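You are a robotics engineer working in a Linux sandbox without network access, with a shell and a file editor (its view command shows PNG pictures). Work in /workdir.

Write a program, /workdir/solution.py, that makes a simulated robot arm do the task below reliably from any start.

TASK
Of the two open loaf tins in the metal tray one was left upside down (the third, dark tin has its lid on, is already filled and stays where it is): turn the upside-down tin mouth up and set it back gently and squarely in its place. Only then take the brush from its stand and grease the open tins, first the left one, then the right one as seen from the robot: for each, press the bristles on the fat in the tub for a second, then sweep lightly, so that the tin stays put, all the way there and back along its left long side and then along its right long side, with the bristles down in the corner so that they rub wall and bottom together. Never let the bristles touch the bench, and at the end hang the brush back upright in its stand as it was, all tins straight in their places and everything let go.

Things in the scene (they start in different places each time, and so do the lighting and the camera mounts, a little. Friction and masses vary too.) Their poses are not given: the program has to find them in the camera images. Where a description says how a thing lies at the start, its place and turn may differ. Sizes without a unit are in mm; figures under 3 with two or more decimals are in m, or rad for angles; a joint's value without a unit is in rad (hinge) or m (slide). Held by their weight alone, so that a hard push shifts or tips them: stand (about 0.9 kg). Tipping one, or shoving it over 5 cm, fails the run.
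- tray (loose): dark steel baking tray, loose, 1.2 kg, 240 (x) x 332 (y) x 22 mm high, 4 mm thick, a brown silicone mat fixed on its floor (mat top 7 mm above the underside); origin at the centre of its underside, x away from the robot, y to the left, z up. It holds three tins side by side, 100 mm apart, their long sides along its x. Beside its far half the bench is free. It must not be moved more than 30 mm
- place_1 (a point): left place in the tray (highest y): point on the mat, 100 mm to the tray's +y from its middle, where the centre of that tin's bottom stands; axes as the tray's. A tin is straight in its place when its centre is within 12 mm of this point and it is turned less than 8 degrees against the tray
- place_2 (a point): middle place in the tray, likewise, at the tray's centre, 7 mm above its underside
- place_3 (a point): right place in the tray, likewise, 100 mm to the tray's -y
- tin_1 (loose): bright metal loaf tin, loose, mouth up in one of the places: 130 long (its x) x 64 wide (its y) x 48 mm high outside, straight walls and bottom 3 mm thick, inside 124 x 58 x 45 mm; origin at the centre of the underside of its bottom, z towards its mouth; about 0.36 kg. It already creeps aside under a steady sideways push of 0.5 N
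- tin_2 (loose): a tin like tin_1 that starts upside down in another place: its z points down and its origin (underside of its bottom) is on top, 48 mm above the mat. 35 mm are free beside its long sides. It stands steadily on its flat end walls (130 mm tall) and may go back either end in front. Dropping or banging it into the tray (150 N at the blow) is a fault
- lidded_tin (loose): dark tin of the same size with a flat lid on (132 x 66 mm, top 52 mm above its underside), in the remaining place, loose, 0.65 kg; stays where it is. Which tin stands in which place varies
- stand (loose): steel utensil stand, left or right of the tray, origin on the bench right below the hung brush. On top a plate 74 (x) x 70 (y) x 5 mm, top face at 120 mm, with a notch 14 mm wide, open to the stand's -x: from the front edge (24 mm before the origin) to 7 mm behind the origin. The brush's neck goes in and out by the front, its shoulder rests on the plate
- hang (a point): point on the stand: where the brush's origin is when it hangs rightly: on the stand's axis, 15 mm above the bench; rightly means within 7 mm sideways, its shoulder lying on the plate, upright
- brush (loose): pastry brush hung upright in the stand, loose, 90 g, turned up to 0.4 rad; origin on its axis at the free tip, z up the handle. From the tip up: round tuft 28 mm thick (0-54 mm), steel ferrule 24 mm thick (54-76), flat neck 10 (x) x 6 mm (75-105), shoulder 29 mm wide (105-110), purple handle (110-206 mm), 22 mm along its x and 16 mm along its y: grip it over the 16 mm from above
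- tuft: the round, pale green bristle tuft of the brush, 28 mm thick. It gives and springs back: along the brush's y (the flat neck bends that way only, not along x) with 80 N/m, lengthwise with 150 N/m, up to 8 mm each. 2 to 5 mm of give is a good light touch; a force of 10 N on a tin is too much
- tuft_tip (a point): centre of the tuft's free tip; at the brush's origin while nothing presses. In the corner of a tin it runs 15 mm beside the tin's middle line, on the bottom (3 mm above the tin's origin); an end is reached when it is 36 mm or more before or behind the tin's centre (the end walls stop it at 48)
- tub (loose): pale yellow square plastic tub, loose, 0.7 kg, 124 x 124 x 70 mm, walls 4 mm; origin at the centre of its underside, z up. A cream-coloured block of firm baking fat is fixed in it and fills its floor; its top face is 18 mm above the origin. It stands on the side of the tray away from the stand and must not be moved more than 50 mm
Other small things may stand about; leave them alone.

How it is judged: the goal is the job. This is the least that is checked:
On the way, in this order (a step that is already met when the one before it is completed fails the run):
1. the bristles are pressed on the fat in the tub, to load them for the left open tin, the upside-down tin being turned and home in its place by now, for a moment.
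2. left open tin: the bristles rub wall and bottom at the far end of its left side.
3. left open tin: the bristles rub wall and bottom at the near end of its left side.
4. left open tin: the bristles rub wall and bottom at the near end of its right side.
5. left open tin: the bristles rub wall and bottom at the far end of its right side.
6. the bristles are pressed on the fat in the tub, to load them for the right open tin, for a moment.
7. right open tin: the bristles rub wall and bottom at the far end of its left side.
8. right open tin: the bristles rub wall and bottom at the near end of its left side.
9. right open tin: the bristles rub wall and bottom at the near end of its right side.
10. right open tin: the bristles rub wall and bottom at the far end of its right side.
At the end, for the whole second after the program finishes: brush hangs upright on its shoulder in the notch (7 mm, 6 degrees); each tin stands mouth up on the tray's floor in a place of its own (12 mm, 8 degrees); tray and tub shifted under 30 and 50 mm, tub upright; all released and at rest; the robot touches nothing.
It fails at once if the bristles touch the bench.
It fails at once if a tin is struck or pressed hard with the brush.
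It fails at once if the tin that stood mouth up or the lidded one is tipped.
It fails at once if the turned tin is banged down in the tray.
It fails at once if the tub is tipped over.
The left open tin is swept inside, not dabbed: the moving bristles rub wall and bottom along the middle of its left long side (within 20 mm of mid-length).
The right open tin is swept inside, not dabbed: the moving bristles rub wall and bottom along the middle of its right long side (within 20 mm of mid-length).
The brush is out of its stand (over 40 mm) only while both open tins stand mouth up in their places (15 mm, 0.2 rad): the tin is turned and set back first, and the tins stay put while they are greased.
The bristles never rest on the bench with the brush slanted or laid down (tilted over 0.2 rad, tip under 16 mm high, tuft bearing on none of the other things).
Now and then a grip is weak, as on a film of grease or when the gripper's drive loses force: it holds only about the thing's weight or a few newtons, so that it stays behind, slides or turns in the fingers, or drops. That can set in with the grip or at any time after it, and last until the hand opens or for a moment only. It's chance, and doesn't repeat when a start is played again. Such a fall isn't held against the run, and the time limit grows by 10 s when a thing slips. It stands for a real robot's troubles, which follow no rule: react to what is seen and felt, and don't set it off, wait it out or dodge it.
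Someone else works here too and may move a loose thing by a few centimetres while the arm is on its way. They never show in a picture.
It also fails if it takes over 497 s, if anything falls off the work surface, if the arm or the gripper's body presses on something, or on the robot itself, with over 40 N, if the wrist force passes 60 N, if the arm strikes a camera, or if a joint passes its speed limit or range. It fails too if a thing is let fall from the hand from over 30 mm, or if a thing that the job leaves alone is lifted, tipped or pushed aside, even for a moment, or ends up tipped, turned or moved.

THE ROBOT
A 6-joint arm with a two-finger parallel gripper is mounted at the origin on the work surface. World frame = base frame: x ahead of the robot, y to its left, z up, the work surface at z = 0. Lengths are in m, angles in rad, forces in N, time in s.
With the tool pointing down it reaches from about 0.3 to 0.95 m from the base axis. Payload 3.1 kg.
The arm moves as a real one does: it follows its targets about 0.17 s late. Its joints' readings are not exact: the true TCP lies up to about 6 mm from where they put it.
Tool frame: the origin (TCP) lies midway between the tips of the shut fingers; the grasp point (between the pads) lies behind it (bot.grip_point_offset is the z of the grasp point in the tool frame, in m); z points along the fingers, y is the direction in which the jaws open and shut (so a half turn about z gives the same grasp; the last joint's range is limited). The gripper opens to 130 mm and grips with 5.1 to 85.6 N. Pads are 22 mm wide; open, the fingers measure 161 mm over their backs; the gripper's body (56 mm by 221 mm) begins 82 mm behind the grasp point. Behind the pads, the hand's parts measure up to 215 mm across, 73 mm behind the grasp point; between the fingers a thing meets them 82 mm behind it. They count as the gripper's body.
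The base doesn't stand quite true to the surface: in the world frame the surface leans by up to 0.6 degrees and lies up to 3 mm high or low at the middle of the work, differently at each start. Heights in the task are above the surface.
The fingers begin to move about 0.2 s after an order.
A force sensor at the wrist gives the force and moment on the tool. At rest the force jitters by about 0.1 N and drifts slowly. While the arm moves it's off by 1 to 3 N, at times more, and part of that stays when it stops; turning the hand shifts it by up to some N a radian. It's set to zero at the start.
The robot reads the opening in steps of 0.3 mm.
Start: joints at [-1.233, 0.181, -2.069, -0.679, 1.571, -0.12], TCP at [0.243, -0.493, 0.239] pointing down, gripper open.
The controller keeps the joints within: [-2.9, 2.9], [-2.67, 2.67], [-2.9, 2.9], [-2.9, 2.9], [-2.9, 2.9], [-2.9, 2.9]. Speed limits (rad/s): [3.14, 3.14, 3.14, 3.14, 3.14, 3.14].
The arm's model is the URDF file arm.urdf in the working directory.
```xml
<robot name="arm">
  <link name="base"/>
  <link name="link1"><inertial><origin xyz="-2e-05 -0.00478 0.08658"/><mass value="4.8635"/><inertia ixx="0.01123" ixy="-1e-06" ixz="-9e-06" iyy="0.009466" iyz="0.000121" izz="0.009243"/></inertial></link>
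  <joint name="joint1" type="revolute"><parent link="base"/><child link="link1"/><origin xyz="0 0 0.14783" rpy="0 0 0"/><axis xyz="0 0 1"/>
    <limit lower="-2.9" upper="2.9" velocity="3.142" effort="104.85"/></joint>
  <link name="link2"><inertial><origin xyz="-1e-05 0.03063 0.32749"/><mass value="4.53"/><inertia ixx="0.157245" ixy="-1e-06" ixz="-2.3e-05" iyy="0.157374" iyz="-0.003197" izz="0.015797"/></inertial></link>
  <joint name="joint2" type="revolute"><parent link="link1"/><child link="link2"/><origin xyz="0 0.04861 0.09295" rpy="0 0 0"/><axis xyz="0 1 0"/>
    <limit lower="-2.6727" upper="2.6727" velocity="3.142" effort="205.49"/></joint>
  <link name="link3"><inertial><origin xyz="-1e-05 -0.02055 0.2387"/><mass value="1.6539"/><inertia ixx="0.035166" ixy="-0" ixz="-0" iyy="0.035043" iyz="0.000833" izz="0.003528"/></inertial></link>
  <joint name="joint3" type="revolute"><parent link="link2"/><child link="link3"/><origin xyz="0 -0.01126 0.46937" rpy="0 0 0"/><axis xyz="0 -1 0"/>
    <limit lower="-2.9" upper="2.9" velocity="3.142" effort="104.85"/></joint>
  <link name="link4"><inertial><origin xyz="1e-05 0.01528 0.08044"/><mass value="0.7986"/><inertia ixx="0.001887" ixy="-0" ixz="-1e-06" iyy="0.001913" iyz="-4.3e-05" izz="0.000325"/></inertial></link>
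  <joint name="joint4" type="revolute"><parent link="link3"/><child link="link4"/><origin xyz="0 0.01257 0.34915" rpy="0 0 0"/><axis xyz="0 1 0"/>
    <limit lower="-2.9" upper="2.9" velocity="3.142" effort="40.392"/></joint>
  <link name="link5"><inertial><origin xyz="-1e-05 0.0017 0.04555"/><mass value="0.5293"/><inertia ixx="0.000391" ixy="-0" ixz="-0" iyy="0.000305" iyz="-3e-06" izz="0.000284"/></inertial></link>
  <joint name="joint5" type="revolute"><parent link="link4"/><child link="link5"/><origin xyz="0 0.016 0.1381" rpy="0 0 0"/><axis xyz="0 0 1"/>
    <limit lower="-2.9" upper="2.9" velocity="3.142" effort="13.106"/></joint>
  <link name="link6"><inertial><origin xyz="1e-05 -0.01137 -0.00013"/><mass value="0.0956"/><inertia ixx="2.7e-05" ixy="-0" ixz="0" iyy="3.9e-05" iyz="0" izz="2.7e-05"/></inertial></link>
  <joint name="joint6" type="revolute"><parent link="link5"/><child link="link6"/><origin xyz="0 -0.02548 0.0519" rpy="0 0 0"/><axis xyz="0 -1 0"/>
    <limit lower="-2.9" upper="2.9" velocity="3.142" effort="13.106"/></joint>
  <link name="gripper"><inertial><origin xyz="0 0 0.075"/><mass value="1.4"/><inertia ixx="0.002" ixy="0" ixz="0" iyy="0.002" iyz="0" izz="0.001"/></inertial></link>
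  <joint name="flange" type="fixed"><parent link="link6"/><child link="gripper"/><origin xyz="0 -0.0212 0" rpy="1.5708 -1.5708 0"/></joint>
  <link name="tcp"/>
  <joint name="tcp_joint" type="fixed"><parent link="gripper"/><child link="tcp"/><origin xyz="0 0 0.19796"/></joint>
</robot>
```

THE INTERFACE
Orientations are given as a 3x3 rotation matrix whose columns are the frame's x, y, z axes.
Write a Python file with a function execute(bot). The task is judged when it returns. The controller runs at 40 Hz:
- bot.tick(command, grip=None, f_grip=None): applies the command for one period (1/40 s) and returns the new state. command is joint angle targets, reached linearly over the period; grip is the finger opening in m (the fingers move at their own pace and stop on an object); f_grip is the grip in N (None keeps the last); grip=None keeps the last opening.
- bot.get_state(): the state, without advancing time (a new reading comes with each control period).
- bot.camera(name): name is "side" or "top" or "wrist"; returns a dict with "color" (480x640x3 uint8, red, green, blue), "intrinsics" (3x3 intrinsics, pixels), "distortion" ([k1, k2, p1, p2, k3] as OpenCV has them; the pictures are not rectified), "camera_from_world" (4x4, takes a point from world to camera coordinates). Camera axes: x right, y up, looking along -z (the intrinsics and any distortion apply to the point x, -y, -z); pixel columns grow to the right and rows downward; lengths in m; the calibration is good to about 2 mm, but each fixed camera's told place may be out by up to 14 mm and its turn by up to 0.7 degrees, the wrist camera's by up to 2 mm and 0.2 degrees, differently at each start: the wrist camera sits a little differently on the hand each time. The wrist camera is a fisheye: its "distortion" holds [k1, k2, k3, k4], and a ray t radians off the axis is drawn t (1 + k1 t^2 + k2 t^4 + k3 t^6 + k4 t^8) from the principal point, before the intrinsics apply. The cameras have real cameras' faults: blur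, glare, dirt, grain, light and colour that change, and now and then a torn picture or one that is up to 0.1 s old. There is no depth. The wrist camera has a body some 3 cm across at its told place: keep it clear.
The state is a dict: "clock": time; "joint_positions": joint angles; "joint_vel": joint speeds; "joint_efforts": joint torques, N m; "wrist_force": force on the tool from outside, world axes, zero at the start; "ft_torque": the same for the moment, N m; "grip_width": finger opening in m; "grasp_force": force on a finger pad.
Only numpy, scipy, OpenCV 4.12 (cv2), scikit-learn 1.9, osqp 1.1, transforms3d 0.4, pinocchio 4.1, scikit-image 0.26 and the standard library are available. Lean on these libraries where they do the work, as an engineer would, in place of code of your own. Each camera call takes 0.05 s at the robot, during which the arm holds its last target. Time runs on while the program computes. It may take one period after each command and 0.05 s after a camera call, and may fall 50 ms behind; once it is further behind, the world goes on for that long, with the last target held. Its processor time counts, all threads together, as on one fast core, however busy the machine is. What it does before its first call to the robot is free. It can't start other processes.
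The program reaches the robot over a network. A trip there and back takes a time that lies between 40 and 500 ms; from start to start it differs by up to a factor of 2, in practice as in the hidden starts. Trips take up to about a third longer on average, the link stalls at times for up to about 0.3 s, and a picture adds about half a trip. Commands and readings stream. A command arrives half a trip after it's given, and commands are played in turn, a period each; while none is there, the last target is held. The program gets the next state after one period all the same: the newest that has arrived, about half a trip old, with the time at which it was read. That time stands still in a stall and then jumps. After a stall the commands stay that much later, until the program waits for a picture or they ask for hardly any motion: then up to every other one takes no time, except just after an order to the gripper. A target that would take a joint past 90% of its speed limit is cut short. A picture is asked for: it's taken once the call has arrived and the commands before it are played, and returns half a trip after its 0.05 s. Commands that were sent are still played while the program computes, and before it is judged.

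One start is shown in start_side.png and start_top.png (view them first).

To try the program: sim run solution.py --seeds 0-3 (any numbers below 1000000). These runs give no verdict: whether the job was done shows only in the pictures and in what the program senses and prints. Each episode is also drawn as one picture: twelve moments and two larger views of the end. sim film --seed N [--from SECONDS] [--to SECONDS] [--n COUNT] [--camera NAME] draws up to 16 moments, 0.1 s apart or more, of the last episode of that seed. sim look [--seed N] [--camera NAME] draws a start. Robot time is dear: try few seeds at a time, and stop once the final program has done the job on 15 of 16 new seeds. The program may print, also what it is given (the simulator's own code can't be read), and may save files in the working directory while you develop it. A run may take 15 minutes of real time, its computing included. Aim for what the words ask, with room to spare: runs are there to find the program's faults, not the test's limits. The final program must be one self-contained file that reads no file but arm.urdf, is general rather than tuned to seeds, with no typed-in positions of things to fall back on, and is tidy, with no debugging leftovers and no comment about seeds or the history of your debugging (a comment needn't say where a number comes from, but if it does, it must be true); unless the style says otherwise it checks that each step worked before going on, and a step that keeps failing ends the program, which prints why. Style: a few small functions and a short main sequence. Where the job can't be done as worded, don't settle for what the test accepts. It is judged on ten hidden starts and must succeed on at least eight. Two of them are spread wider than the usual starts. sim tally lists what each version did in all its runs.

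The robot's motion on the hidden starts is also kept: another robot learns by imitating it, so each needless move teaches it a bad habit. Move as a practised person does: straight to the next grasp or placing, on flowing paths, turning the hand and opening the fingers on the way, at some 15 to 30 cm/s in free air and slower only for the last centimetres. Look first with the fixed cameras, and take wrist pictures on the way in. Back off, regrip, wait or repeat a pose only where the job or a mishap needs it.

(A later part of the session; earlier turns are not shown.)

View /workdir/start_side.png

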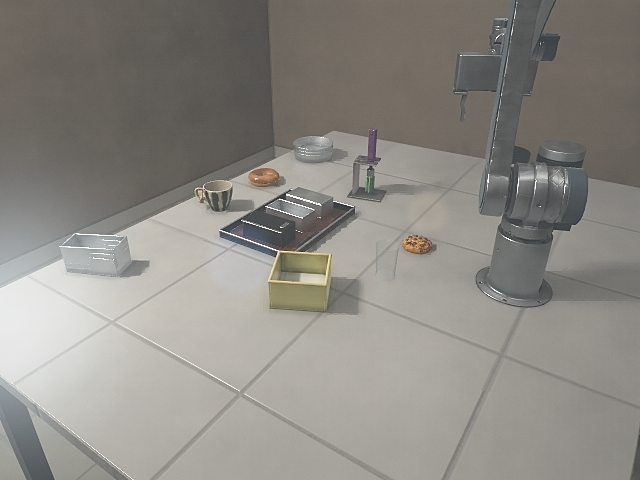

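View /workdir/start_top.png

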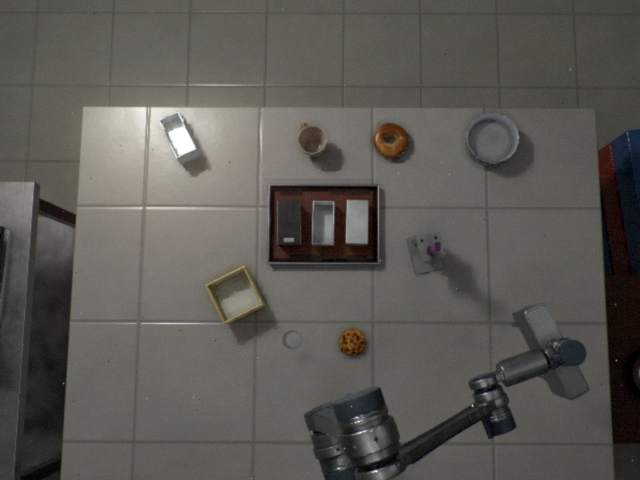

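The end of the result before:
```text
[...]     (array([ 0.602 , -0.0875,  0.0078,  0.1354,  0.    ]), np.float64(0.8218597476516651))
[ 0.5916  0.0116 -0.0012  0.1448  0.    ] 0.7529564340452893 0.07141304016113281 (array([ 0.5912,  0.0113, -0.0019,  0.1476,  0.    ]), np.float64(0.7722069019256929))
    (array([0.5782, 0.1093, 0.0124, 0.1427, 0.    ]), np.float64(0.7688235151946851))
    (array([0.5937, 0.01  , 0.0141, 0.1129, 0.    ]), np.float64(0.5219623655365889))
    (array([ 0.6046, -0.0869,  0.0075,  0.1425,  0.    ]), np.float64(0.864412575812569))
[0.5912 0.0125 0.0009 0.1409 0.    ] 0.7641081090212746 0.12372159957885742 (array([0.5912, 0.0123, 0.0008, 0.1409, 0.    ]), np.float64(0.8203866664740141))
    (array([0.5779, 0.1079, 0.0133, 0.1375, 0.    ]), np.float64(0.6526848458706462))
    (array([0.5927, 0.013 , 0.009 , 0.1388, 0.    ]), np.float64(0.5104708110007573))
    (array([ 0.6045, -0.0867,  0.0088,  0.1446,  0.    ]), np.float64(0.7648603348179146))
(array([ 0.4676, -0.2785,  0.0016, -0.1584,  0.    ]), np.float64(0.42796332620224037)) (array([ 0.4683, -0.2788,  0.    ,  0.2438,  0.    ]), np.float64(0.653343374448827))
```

```bash
cd /workdir; cat > dev/part2.py <<'E'


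# ---------------------------------------------------------------- the arm

MODEL = pin.buildModelFromUrdf("arm.urdf")
DATA = MODEL.createData()
TCP = MODEL.getFrameId("tcp")
DOWN = np.diag([1., -1, -1, 1])
BLEND = np.hanning(21)[1:-1] / np.hanning(21).sum()
FAST, NEAR = 0.25, 0.10             # speeds in free air and next to things


def hand_frame(q):
    pin.framesForwardKinematics(MODEL, DATA, q)
    return DATA.oMf[TCP].homogeneous @ DOWN


def hand_pose(q):
    T = hand_frame(q)
    _, tilt, yaw = pin.rpy.matrixToRpy(T[:3, :3])
    return pose(*T[:3, 3], yaw, tilt)


def joints_for(p, q):
    """Inverse kinematics, starting from q; None if the pose is out of reach."""
    goal = matrix(p)
    for _ in range(25):
        T = hand_frame(q)
        error = np.r_[goal[:3, 3] - T[:3, 3], pin.log3(goal[:3, :3] @ T[:3, :3].T)]
        if abs(error).max() < 1e-5:
            return q if abs(q).max() < 2.89 and q[2] < -0.15 else None
        J = pin.computeFrameJacobian(MODEL, DATA, q, TCP, pin.LOCAL_WORLD_ALIGNED)
        step = np.linalg.solve(J, error)
        q = q + step / max(1, 2 * abs(step).max())
    return None


def box(x, y, z):
    return np.stack(np.meshgrid(x, y, z), axis=-1).reshape(-1, 3)


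class Arm:
    """Streams straight moves through a smoothing filter, so that each blends into the next."""

    def __init__(self, bot):
        self.bot, self.state = bot, bot.get_state()
        self.q = np.array(self.state["joint_positions"])
        self.jump(hand_pose(self.q))
        self.skew = self.q - joints_for(self.goal, self.q)
        self.opening = self.squeeze = self.held = None
        self.loads = deque(maxlen=80)

    def jump(self, p):
        self.goal, self.recent = p, deque([p] * len(BLEND), maxlen=len(BLEND))

    @property
    def actual(self):
        return hand_pose(np.array(self.state["joint_positions"]))

    def tick(self):
        self.recent.append(self.goal)
        q = joints_for(BLEND @ np.array(self.recent), self.q)
        if q is None:
            raise Failed(f"the pose {self.goal.round(3)} is out of reach")
        self.q, self.skew = q, 0.9 * self.skew
        self.state = self.bot.tick(q + self.skew, grip=self.opening, f_grip=self.squeeze)
        self.loads.append(np.r_[self.state["wrist_force"], self.state["ft_torque"]])
        if self.held and abs(self.state["grip_width"] - self.held) > 0.004:
            self.held = None
            raise Slipped("it left the fingers")

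    def wait(self, seconds):
        for _ in range(round(seconds / DT)):
            self.tick()

    def glide(self, goal, speed=FAST, spin=1.0):
        """Run towards a pose, yielding after every period."""
        start, change = self.goal, goal - self.goal
        n = int(max(np.linalg.norm(change[:3]) / speed, np.linalg.norm(change[3:]) / spin) / DT) + 1
        for i in range(1, n + 1):
            self.goal = start + change * i / n
            self.tick()
            yield

    def move(self, goal, speed=FAST, spin=1.0):
        for _ in self.glide(goal, speed, spin):
            pass

    def flush(self):
        self.wait(len(BLEND) * DT)

    def settle(self):
        """Wait until the readings show the hand at its goal."""
        self.flush()
        for _ in range(50):
            error = abs(self.actual - self.goal)
            if error[:3].max() < 0.0008 and error[3:].max() < 0.005:
                break
            self.tick()

    def load(self, seconds):
        """Mean force and moment over the last moments."""
        return np.mean(list(self.loads)[-round(seconds / DT):], axis=0)

    def look(self):
        """A wrist picture, with the hand's own parts masked."""
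        self.flush()
        self.wait(0.2)
        view = View(self.bot.camera("wrist"))
        half = self.state["grip_width"] / 2
        parts = [box([-0.03, 0.031], np.linspace(-0.125, 0.125, 9), [0.088, 0.16])]
        parts += [box([-0.012, 0.012], side * np.array([half - 0.001, half + 0.017]), [0, 0.09]) for side in (-1, 1)]
        for part in parts:
            view.hide(placed(self.goal, part))
        return view

    def grasp(self, width, force):
        """Shut the fingers; tells whether a thing of this width is between them."""
        self.flush()
        self.opening, self.squeeze = 0., force
        widths = []
        for _ in range(100):
            self.tick()
            widths.append(self.state["grip_width"])
            if len(widths) > 8 and np.ptp(widths[-6:]) < 0.0005 and widths[-1] < width + 0.004:
                break
        self.held = widths[-1] if abs(widths[-1] - width) < 0.004 else None
        return self.held is not None

    def release(self, opening):
        self.held, self.opening = None, opening
        self.wait(0.4)

    def lower_until_touch(self, depth, speed, force):
        """Go straight down until something bears; tells whether it did."""
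        self.settle()
        self.wait(0.1)
        free = self.load(0.15)[2]
        for _ in self.glide(shifted(self.goal, z=-depth), speed):
            if self.load(0.05)[2] - free > force:
                self.jump(pose(*self.goal[:2], self.actual[2], *self.goal[3:]))
                return True
        return False


def travel(arm, goal, stand):
    """Go to a pose, rising over the hung brush if it is near the way."""
    start, way = arm.goal, goal - arm.goal
    along = np.clip((stand - start)[:2] @ way[:2] / (way[:2] @ way[:2] + 1e-9), 0, 1)
    if np.linalg.norm((start + along * way - stand)[:2]) < 0.16:
        span = 0.14 / (np.linalg.norm(way[:2]) + 1e-9)
        for share in np.clip([along - span, along + span], 0, 1):
            over = start + share * way
            arm.move(pose(*over[:2], max(over[2], OVER_BRUSH), *over[3:]))
    arm.move(goal)


# ---------------------------------------------------------------- turning the tin

TIN_OPENING = WIDTH + 0.020
TIN_GRIP = 40.
GAP = 0.012                         # under a carried tin


def room(hand, q, obstacles):
    """The least margin, in m, that the arm has at this pose; obstacles are (pose, radius, height)."""
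    q = joints_for(hand, q)
    if q is None:
        return -1.
    wrist = np.array([DATA.oMi[i].translation for i in (4, 5, 6)])
    body = placed(hand, box([-0.028, 0.028], [-0.11, -0.055, 0, 0.055, 0.11], [0.09, 0.12, 0.15, 0.19]))
    camera = placed(hand, np.array([0.066, 0, 0.179]))
    points = np.vstack([wrist, camera, body])
    radii = np.r_[0.06, 0.04, 0.05, 0.02, np.zeros(len(body))]
    margins = [0.1 * (2.85 - abs(q).max()), 0.1 * (-q[2] - 0.3), 0.3 * (wrist[:, 2].min() - 0.12), 0.5 * (camera[2] - 0.05)]
    for p, radius, height in obstacles:
        beside = np.linalg.norm(points[:, :2] - p[:2], axis=1) - radius
        margins.append((np.maximum(beside, points[:, 2] - height) - radii).min())
    return min(margins)


def best_tilt(start, end, q, obstacles):
    """The roomiest tilt from which to swing the hand a quarter turn between two grasp points."""
    def margin(tilt):
        ends = (shifted(start, tilt=tilt), shifted(end, z=GAP, tilt=tilt + QUARTER))
        return min(0.025, *(room(p, q, obstacles) for p in ends)) - 0.002 * abs(tilt + QUARTER / 2)
    return max((margin(tilt), tilt) for tilt in np.radians(np.arange(-55, -9, 5)))


def backed_off(hand, distance):
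    return hand + pose(*matrix(hand)[:3, 2] * distance)


def carry_tin(arm, end, angle, was_standing):
    """Grip the tin at its centre, pitch it by an angle just above the mat, and set it down at end."""
    def centre_height(share):
        pitch = share * angle + was_standing * QUARTER
        return LENGTH / 2 * abs(np.sin(pitch)) + HEIGHT / 2 * abs(np.cos(pitch))

    if not arm.grasp(WIDTH, TIN_GRIP):
        raise Slipped("the fingers did not shut on it")
    start = arm.goal
    end = pose(*end[:4], start[4] + angle)
    arm.move(shifted(start, z=GAP), NEAR)
    for share in np.linspace(0, 1, 11)[1:]:
        arc = centre_height(share) - (1 - share) * centre_height(0) - share * centre_height(1)
        arm.move(shifted(start + share * (end - start), z=arc + GAP + 0.006 * np.sin(np.pi * share)), NEAR, 0.8)
    arm.move(shifted(end, z=0.007), NEAR)
    if not arm.lower_until_touch(0.022, 0.007, 2.5):
        raise Slipped("it did not meet the mat")
    print('set down', (arm.goal - end).round(4))
    arm.wait(0.15)
    arm.release(TIN_OPENING)
E
cat > dev/exp1.py <<'E'

def execute(bot):
    np.set_printoptions(precision=4,suppress=True)
    arm=Arm(bot)
    top,side=View(bot.camera('top')),View(bot.camera('side'))
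    tray,tub,stand=survey(top,side)
    f=np.array([top_face(top,fit(top,TIN_TOP,place_of(tray,i),.015,.1)[0]) for i in range(3)])
    lid=f[:,0].argmin(); down,up=sorted({0,1,2}-{lid},key=lambda i:f[i,1])
    print(tray,tub,stand,lid,down,up)
    arm.opening=TIN_OPENING
    travel(arm,shifted(place_of(tray,down),x=-.06,z=.15),stand)
    v=arm.look(); t2,q=fit(v,TRAY,tray,.06,.15,.006); print('tray',t2,q)
    d=pose(*(t2-tray)[:3]); tray=t2; tub+=d; stand+=d
    tin,q=fit(v,TIN_TOP,place_of(tray,down),.03,.2,.004); print('tin',tin,q,top_face(v,tin))
    obst=[(shifted(stand,x=.013),.05,.122),(stand,.018,.222),(tub,.085,.072)]
    home=place_of(tray,down); c=shifted(pose(*tin[:2],home[2],tin[3]),z=HEIGHT/2); e=shifted(home,z=HEIGHT/2)
    plans=[]
    for x in (-.06,-.03,0,.03,.06):
        s=shifted(home,x=x,z=LENGTH/2); a,b=best_tilt(c,s,arm.q,obst),best_tilt(s,e,arm.q,obst)
        plans.append((a[0]+b[0]-.01*abs(x),x,a,b))
    _,x,a,b=max(plans); print('plan',x,a,b); s=shifted(home,x=x,z=LENGTH/2)
    g=shifted(c,tilt=a[1]); arm.move(backed_off(g,.07)); arm.move(g,NEAR)
    carry_tin(arm,s,QUARTER,False)
    arm.look()
    arm.move(pose(*arm.goal[:4],b[1])); v=arm.look()
    st,q=fit(v,TIN_END,shifted(s,z=-LENGTH/2),.015,.15,.005); print('standing',relative(st,shifted(s,z=-LENGTH/2)),q)
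    carry_tin(arm,e,QUARTER,True)
    arm.move(backed_off(arm.goal,.06),NEAR*1.5)
    arm.move(shifted(home,x=-.05,z=.15)); v=arm.look()
    tray,q=fit(v,TRAY,tray,.03,.1,.006); print('tray',tray,q)
    tins={}
    for i in sorted((down,up)):
        tins[i],q=fit(v,TIN_RIM,place_of(tray,i),.02,.15,.004); print(i,relative(tins[i],place_of(tray,i)),q,top_face(v,tins[i]))
    arm.opening=.07
    travel(arm,shifted(stand,x=-.06,z=.24),stand); v=arm.look()
    br,q=fit(v,HANDLE_TOP,stand,.05,.8); print('handle',br,q)
    stand,q=fit(v,STAND,pose(*br[:3]),.006,.6,.005); print('stand',stand,q)
    g=shifted(br,z=HUNG+.14)
    arm.move(shifted(g,z=.07),NEAR); arm.opening=.04; arm.move(g,NEAR)
    print('grasp',arm.grasp(.016,30),arm.state['grip_width']); arm.look()
    out=pose(*g[:2],g[2]+.012,stand[3]); arm.move(out,.05); arm.flush()
    arm.move(shifted(out,x=-.05),NEAR); arm.move(shifted(out,x=-.055,z=.11))
    R=.14
    arm.move(pose(*shifted(pose(*tub[:3]),x=-.04)[:2],.12+R,tray[3])); v=arm.look()
    tub,q=fit(v,TUB_RIM,tub,.06,.8,.005); print('tub',tub,q)
    arm.move(pose(*tub[:2],.10+R,tray[3])); arm.move(pose(*tub[:2],tub[2]+FAT+R+.006,tray[3]),.15); arm.settle(); arm.wait(.7)
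    arm.move(shifted(arm.goal,z=-.011),.008); arm.settle(); arm.wait(1)
    arm.move(pose(*tub[:2],.10+R,tray[3]))
    for i in tins:
        arm.move(shifted(tins[i],x=-.04,z=.08+R)); v=arm.look()
        t,q=fit(v,TIN_RIM,tins[i],.02,.15,.003); print('tin',i,relative(t,tins[i]),q)
        t[2]=tray[2]+MAT
        at=lambda x,y,z: shifted(t,x=x,y=y,z=z+WALL+R)
        arm.move(at(-.04,0,.006),NEAR); arm.settle(); arm.wait(.7)
        for sd in (1,-1):
            arm.move(at(-.04,sd*.0185,.006),.015); arm.settle(); arm.wait(.7)
            arm.move(at(-.04,sd*.0185,-.0035),.008); arm.settle(); arm.wait(.7)
            arm.move(at(.04,sd*.0185,-.0035),.05); arm.flush(); arm.move(at(-.04,sd*.0185,-.0035),.05); arm.settle(); arm.wait(.5)
            arm.move(at(-.04,sd*.0185,.006),.02); arm.settle(); arm.wait(.5)
        arm.move(at(-.04,0,.02),.05); arm.move(at(-.04,0,.077)); v=arm.look()
        print('after',relative(fit(v,TIN_RIM,t,.02,.15,.003)[0],t))
    arm.move(shifted(arm.goal,z=.04))
    arm.move(shifted(out,x=-.055,z=.11)); v=arm.look(); print('stand',fit(v,STAND,stand,.05,.3,.005))
    arm.move(shifted(out,x=-.05)); arm.look(); arm.move(out,.05); arm.flush(); arm.move(shifted(g,z=.004),.05)
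    print(arm.lower_until_touch(.012,.006,2.5),arm.goal-g); arm.release(.05); arm.move(shifted(g,z=.09)); arm.move(shifted(g,x=-.05,z=.1));arm.look()
E
cat > dev/rec.py <<'E'


import pickle, os, sys as _sys, traceback
_execute = execute
class _Rec:
    def __init__(s, bot): s.bot, s.log, s.pics, s.grip_point_offset = bot, [], [], bot.grip_point_offset
    def get_state(s): return s.bot.get_state()
    def _who(s):
        f, names = _sys._getframe(2), []
        while f and f.f_code.co_name != 'execute': names.append(f.f_code.co_name); f = f.f_back
        return '/'.join(n for n in names[::-1] if n not in ('tick', 'glide'))
    def tick(s, q, grip=None, f_grip=None):
        st = s.bot.tick(q, grip=grip, f_grip=f_grip); s.log.append((np.array(q), grip, st, s._who())); return st
    def camera(s, n):
        p = s.bot.camera(n); s.pics.append((n, p, len(s.log), s._who())); return p
def execute(bot):
    r = _Rec(bot)
    try: _execute(r)
    except Exception: print(traceback.format_exc())
    tag = '%08x' % (int(r.pics[0][1]['camera_from_world'][:3, 3].sum() * 1e7) & 0xffffffff)
    name = f'data/{TAG}_{tag}.pk'; pickle.dump((r.log, r.pics), open(name, 'wb')); print(name)
E
(cat dev/part1.py dev/part2.py dev/exp1.py; echo "TAG='a'"; cat dev/rec.py) > try.py; time sim run try.py --seeds 1
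```

```text
seed 1: ran (122.07 s, 0.67 s of it while the program computed)
  peaks (forces smoothed over 0.04 s; joint_speed as a share of its limit): {'wrist_N': 17.24, 'joint_speed': 0.66}
  printed:
    [0.5758 0.0385 0.     0.1387 0.    ] [0.476 0.494 0.    0.4   0.   ] [ 0.456 -0.25   0.     0.     0.   ] 1 2 0
    tray [0.591  0.0117 0.0013 0.1431 0.    ] 0.7928534987630353
    tin [ 0.6045 -0.087   0.0098  0.1459  0.    ] 0.86040315771362 (np.float32(5.0306835), np.float64(0.045588399587141525))
    plan 0 (np.float64(0.016675805748830496), np.float64(-0.4363323129985824)) (np.float64(0.014650070324646613), np.float64(-0.6108652381980153))
    set down [ 0.      0.     -0.0004  0.      0.    ]
    standing [ 0.0116  0.0007  0.0012 -0.0099  0.    ] 0.5957616048780955
    set down [0.     0.     0.0002 0.     0.    ]
    tray [0.5906 0.0118 0.0009 0.1449 0.    ] 0.774699081064654
    0 [-0.0021  0.0006  0.0005 -0.0062  0.    ] 0.7220755971743086 (np.float32(4.4736724), np.float64(0.13581811157276819))
    2 [ 0.0006 -0.0004  0.002  -0.0049  0.    ] 0.7263333124570956 (np.float32(4.5658183), np.float64(0.17368322665407598))
    handle [ 0.4689 -0.2793  0.0013  0.1733  0.    ] 0.6313929556181765
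    stand [ 0.4685 -0.2795  0.0054 -0.1337  0.    ] 0.47673746407264767
    grasp True 0.015871
    tub [0.4914 0.4759 0.0003 0.3405 0.    ] 0.608408927286155
    tin 0 [ 0.0028 -0.0013  0.0015 -0.0135  0.    ] 0.6837595758732915
    after [-0.0009 -0.0003  0.0004 -0.0073  0.    ]
    tin 2 [ 0.001  -0.0005  0.001   0.0054  0.    ] 0.71457938658528
    after [ 0.     -0.0002 -0.      0.0096  0.    ]
    stand (array([ 0.4684, -0.2794,  0.0064, -0.1362,  0.    ]), np.float64(0.4590113431115962))
    True [ 0.      0.      0.0002 -0.      0.    ]
    data/a_feac368c.pk
seed 1 drawn, picture: /workdir/pics/film_2_1.png
1 run

real	2m10.275s
user	0m0.028s
sys	0m0.021s
```

View /workdir/pics/film_2_1.png

```bash
cd /workdir; cat > dev/tools.py <<'E'
import sys,pickle,glob,numpy as np,cv2
np.set_printoptions(precision=4,suppress=True,linewidth=170)
def load(n): return pickle.load(open(n,'rb'))
def sheet(pics,name='m.png',crop=(200,130,240,180),cols=5,scale=1.6):
    x,y,w,h=crop; T=[]
    for i,p in enumerate(pics):
        im=cv2.resize(p[1]['color'][y:y+h,x:x+w,::-1],None,fx=scale,fy=scale,interpolation=cv2.INTER_CUBIC)
        cv2.putText(im,f'{i}',(3,14),0,.5,(0,255,255)); T.append(im)
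    while len(T)%cols: T.append(T[0]*0)
    cv2.imwrite(name,np.vstack([np.hstack(T[i:i+cols]) for i in range(0,len(T),cols)]))
def plot(t,rows,name='p.png',W=1800,H=150,dt=2):
    im=np.full((H*len(rows),W,3),255,np.uint8); X=((t-t[0])/(t[-1]-t[0])*(W-1))
    for k in np.arange(np.ceil(t[0]/dt)*dt,t[-1],dt):
        x=int(np.interp(k,t,X)); im[:,x]=220; cv2.putText(im,f'{k:.0f}',(x,H*len(rows)-3),0,.35,(0,0,0))
    for r,(lab,ys,step,*lim) in enumerate(rows):
        ys=np.atleast_2d(ys); lo,hi=lim if lim else (ys.min(),ys.max()+1e-9); Y=lambda v:(r+1)*H-4-(np.clip(v,lo,hi)-lo)/(hi-lo)*(H-8)
        for g in np.arange(np.ceil(lo/step)*step,hi,step): im[int(Y(g))]=225; cv2.putText(im,f'{g:.3g}',(W-45,int(Y(g))),0,.33,(0,0,0))
        for y,c in zip(ys,[(200,0,0),(0,0,220),(0,140,0)]): cv2.polylines(im,[np.c_[X,Y(y)].astype(np.int32)],False,c,1,cv2.LINE_AA)
        cv2.putText(im,lab,(3,r*H+14),0,.5,(0,0,0)); im[r*H]=0
    cv2.imwrite(name,im)
def series(log,pose_fn):
    t=np.array([l[2]['clock'] for l in log]); P=np.array([pose_fn(np.array(l[2]['joint_positions'])) for l in log])
    F=np.array([np.r_[l[2]['wrist_force'],l[2]['ft_torque']] for l in log]); return t,P,F
E
cat > dev/t5.py <<'E'
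import sys; sys.path[:0]=['dev','.']
from tools import *
exec(open('dev/part1.py').read()+open('dev/part2.py').read())
from scipy.ndimage import uniform_filter1d as uf
log,pics=load(glob.glob('data/a_*')[0]); sheet(pics[2:],crop=(210,140,220,160),cols=4,scale=2.1)
t,P,F=series(log,hand_pose); print([round(t[min(p[2],len(t)-1)],1) for p in pics[2:]])
i0=pics[8][2]; i1=pics[11][2]; k=slice(i0+80,i1-60); c,s=np.cos(.14),np.sin(.14)
S=uf(F,10,axis=0); m=np.median(F[k],0)
Mx=c*F[:,3]+s*F[:,4]; My=-s*F[:,3]+c*F[:,4]; y=(-s*P[:,0]+c*P[:,1])*1e3; ym=np.median(y[i1-500:i1])
plot(t[k],[('z',P[k,2]*1e3,5,140,170),('x',P[k,0]*1e3,20),('y',y[k],20,ym-40,ym+60),('Fz',[F[k,2],S[k,2]],.25,m[2]-1.2,m[2]+1.2),('Mx',[Mx[k],uf(Mx,10)[k]],.05),('My',[My[k],uf(My,10)[k]],.05)],H=170)
E
python3 dev/t5.py
```

View /workdir/m.png

View /workdir/p.png

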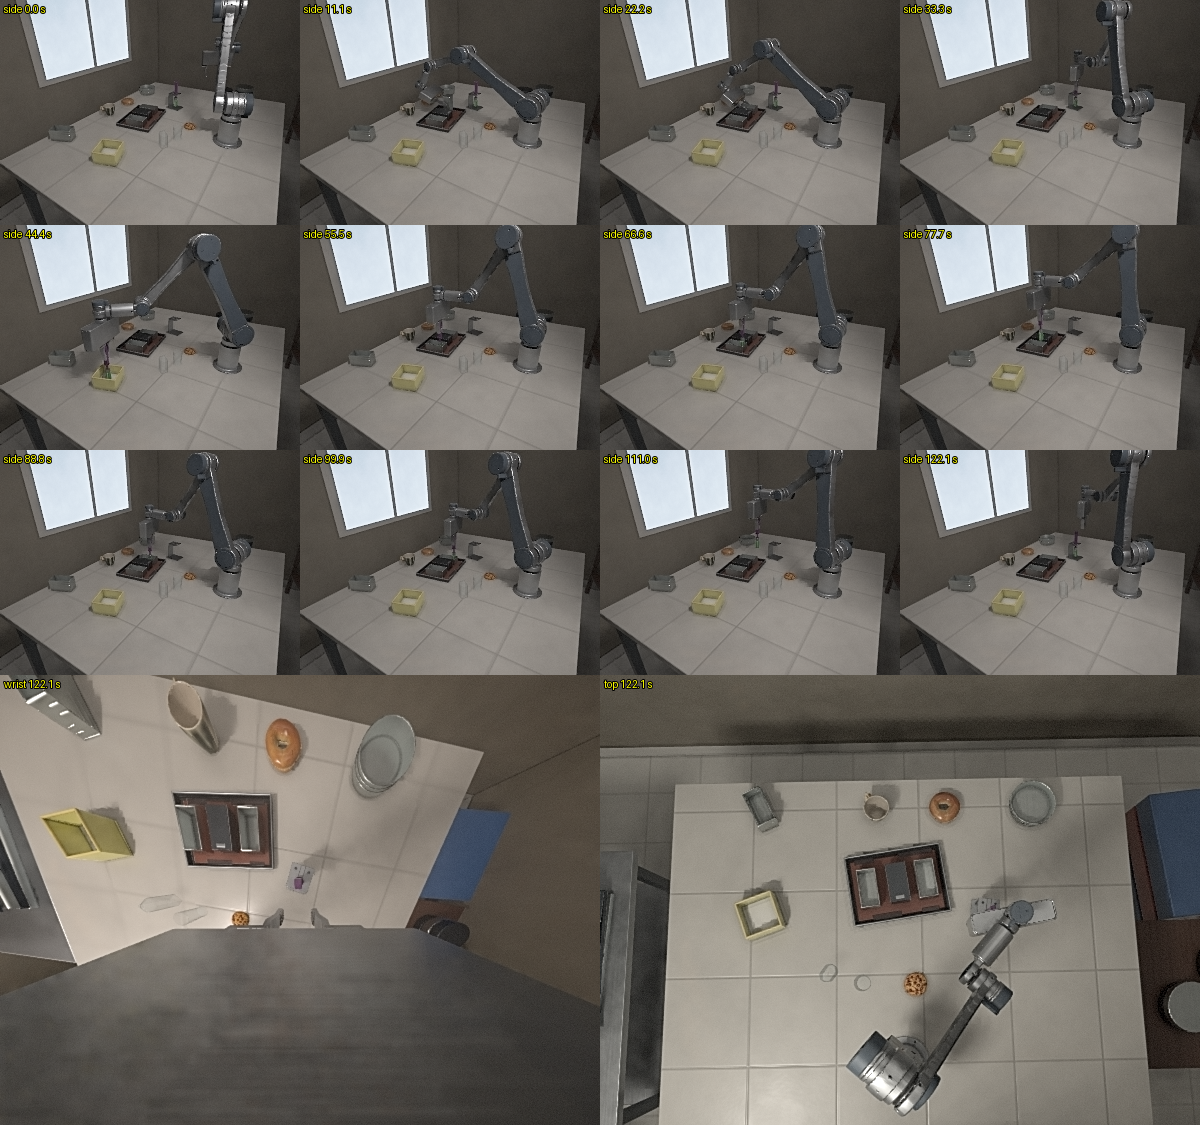

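```text
[np.float64(4.8), np.float64(14.4), np.float64(17.4), np.float64(27.0), np.float64(29.6), np.float64(33.4), np.float64(39.4), np.float64(48.1), np.float64(78.1), np.float64(80.1), np.float64(110.0), np.float64(112.3), np.float64(114.0), np.float64(120.0)]
```

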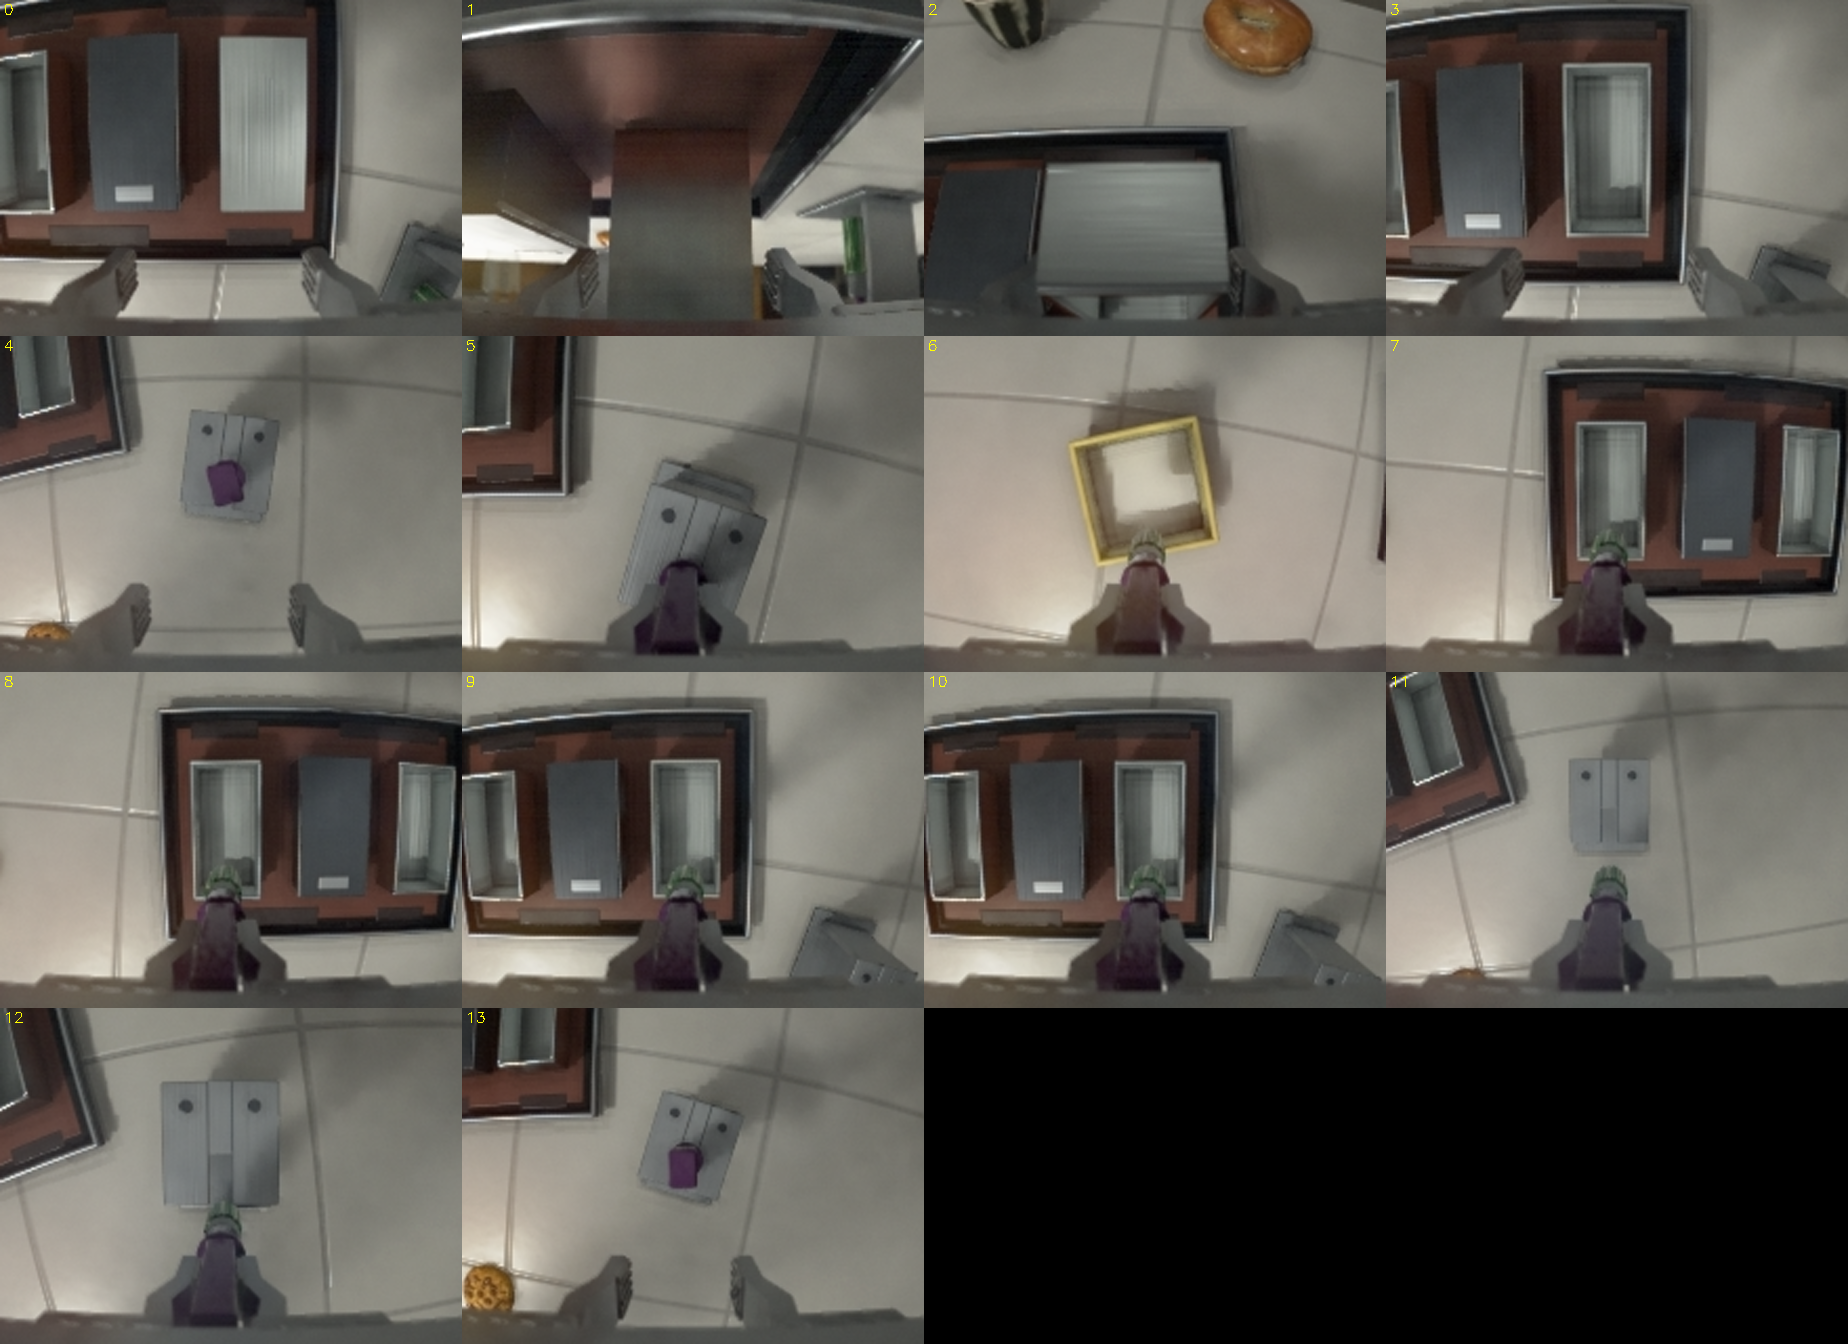

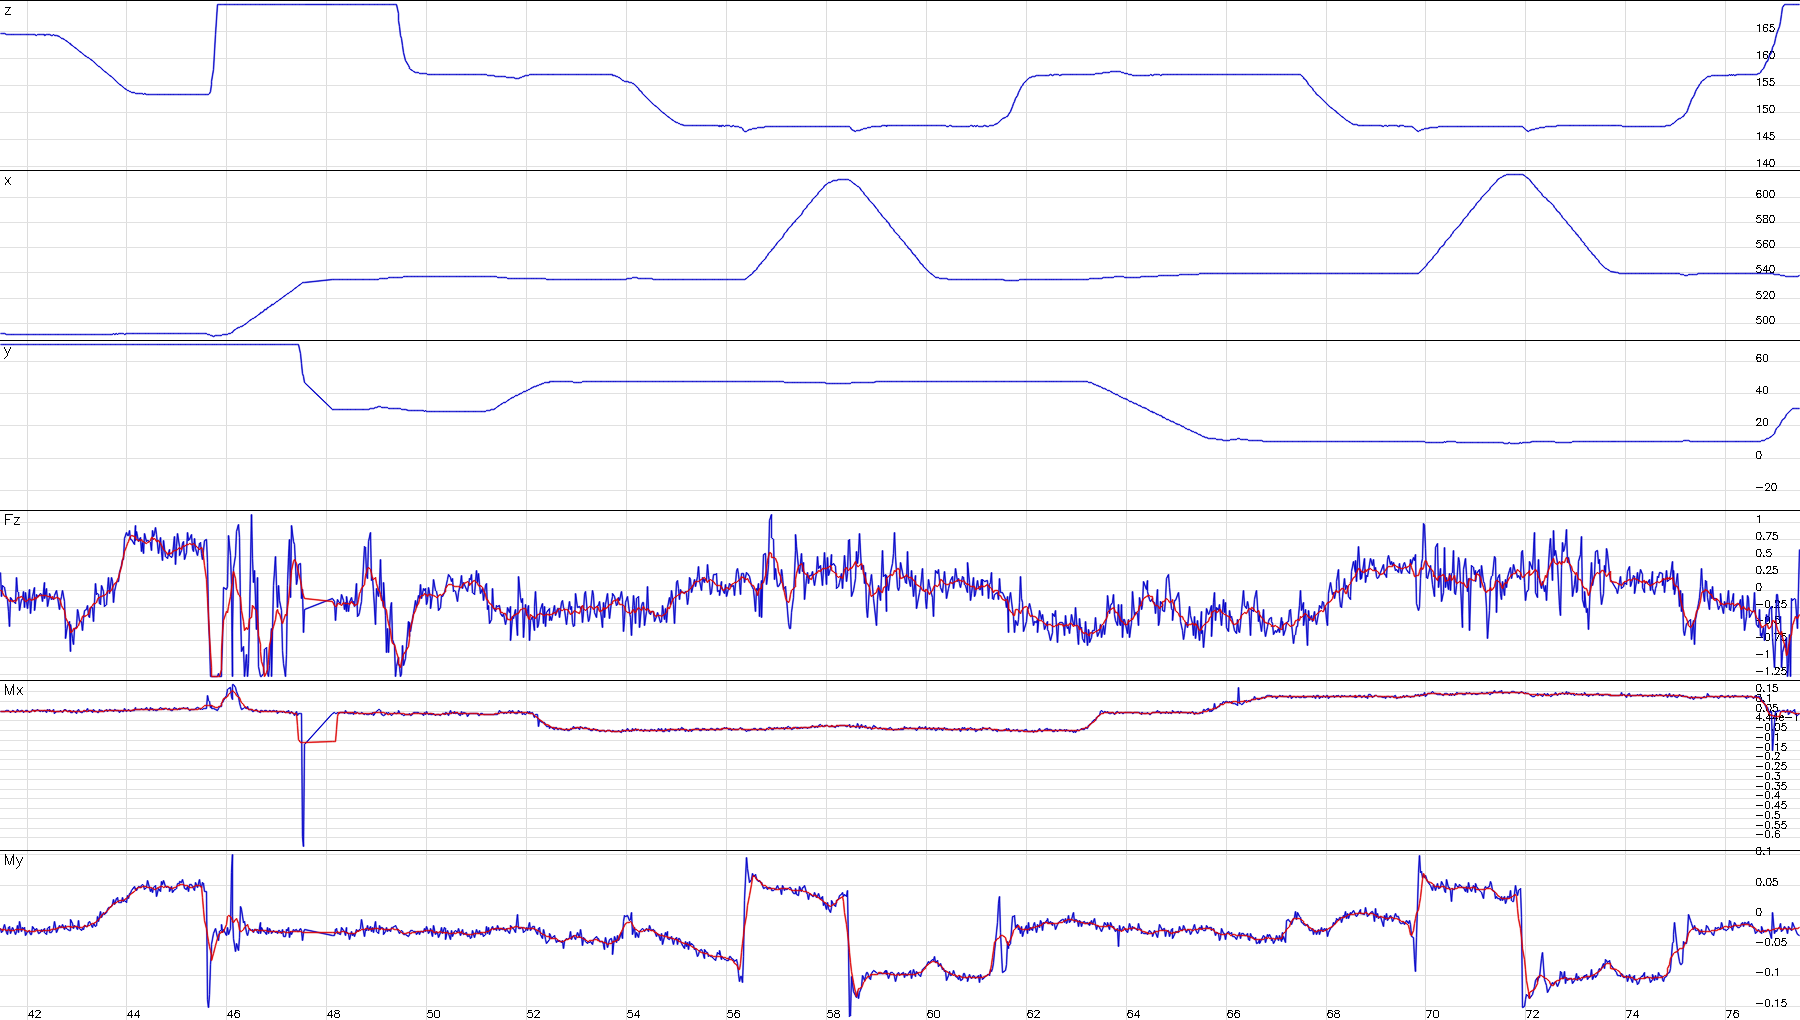

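```bash
cd /workdir; cat > dev/t6.py <<'E'
import sys; sys.path[:0]=['dev','.']
from tools import *
exec(open('dev/part1.py').read()+open('dev/part2.py').read())
log,pics=load(glob.glob('data/a_*')[0]); W=pics[2:]
T=[];U=[]
for i in (5,6,7,9,11,12):
    v=View(W[i][1]); im=v.rgb[225:290,290:340]; lg=np.log(im+8)-np.median(np.log(v.rgb[100:250,150:500]+8),axis=(0,1))
    T.append(cv2.resize(np.clip(im[...,::-1]*1.5,0,255).astype(np.uint8),None,fx=6,fy=6,interpolation=cv2.INTER_CUBIC))
    U.append(cv2.resize((np.dstack([tint(lg,'purple'),tint(lg,'green'),tint(lg,'purple')])*630).astype(np.uint8),None,fx=6,fy=6,interpolation=cv2.INTER_NEAREST))
    h=hand_pose(log[W[i][2]-1][0])
    for r,z in ((.0145,.105),(.014,0),(.012,.076)):
        for u in v.pixels(placed(h,ring(r,z-.14)[:,0])): cv2.circle(U[-1],tuple(((u-[290,225]+.5)*6).astype(int)),1,(255,255,255),-1)
v=View(W[12][1]); st=pose(.4684,-.2794,.0013,-.136); g=grid(-.04,.07,-.06,.06,.0002)[::-1,::-1]
im=np.clip(v.sample(v.rgb,placed(st,np.dstack([g,np.full(g.shape[:2],.12)])))[...,::-1]*1.5,0,255).astype(np.uint8); im[::50,::4]=255; im[::4,::50]=255
cv2.imwrite('m.png',np.vstack([np.hstack(T),np.hstack(U),np.pad(im,((0,0),(0,1200),(0,0)))]))
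t,P,F=series(log,hand_pose); gf=np.array([l[2]['grasp_force'] for l in log]); w=np.array([l[2]['grip_width'] for l in log]);k=t<38
plot(t[k],[('z',P[k,2]*1e3,50),('tilt',P[k,4],.5),('F',F[k,:3].T,5),('My',F[k,4],.5),('gf',gf[k],10),('w',w[k],.02)],H=110)
E
python3 dev/t6.py
```

View /workdir/m.png

View /workdir/p.png

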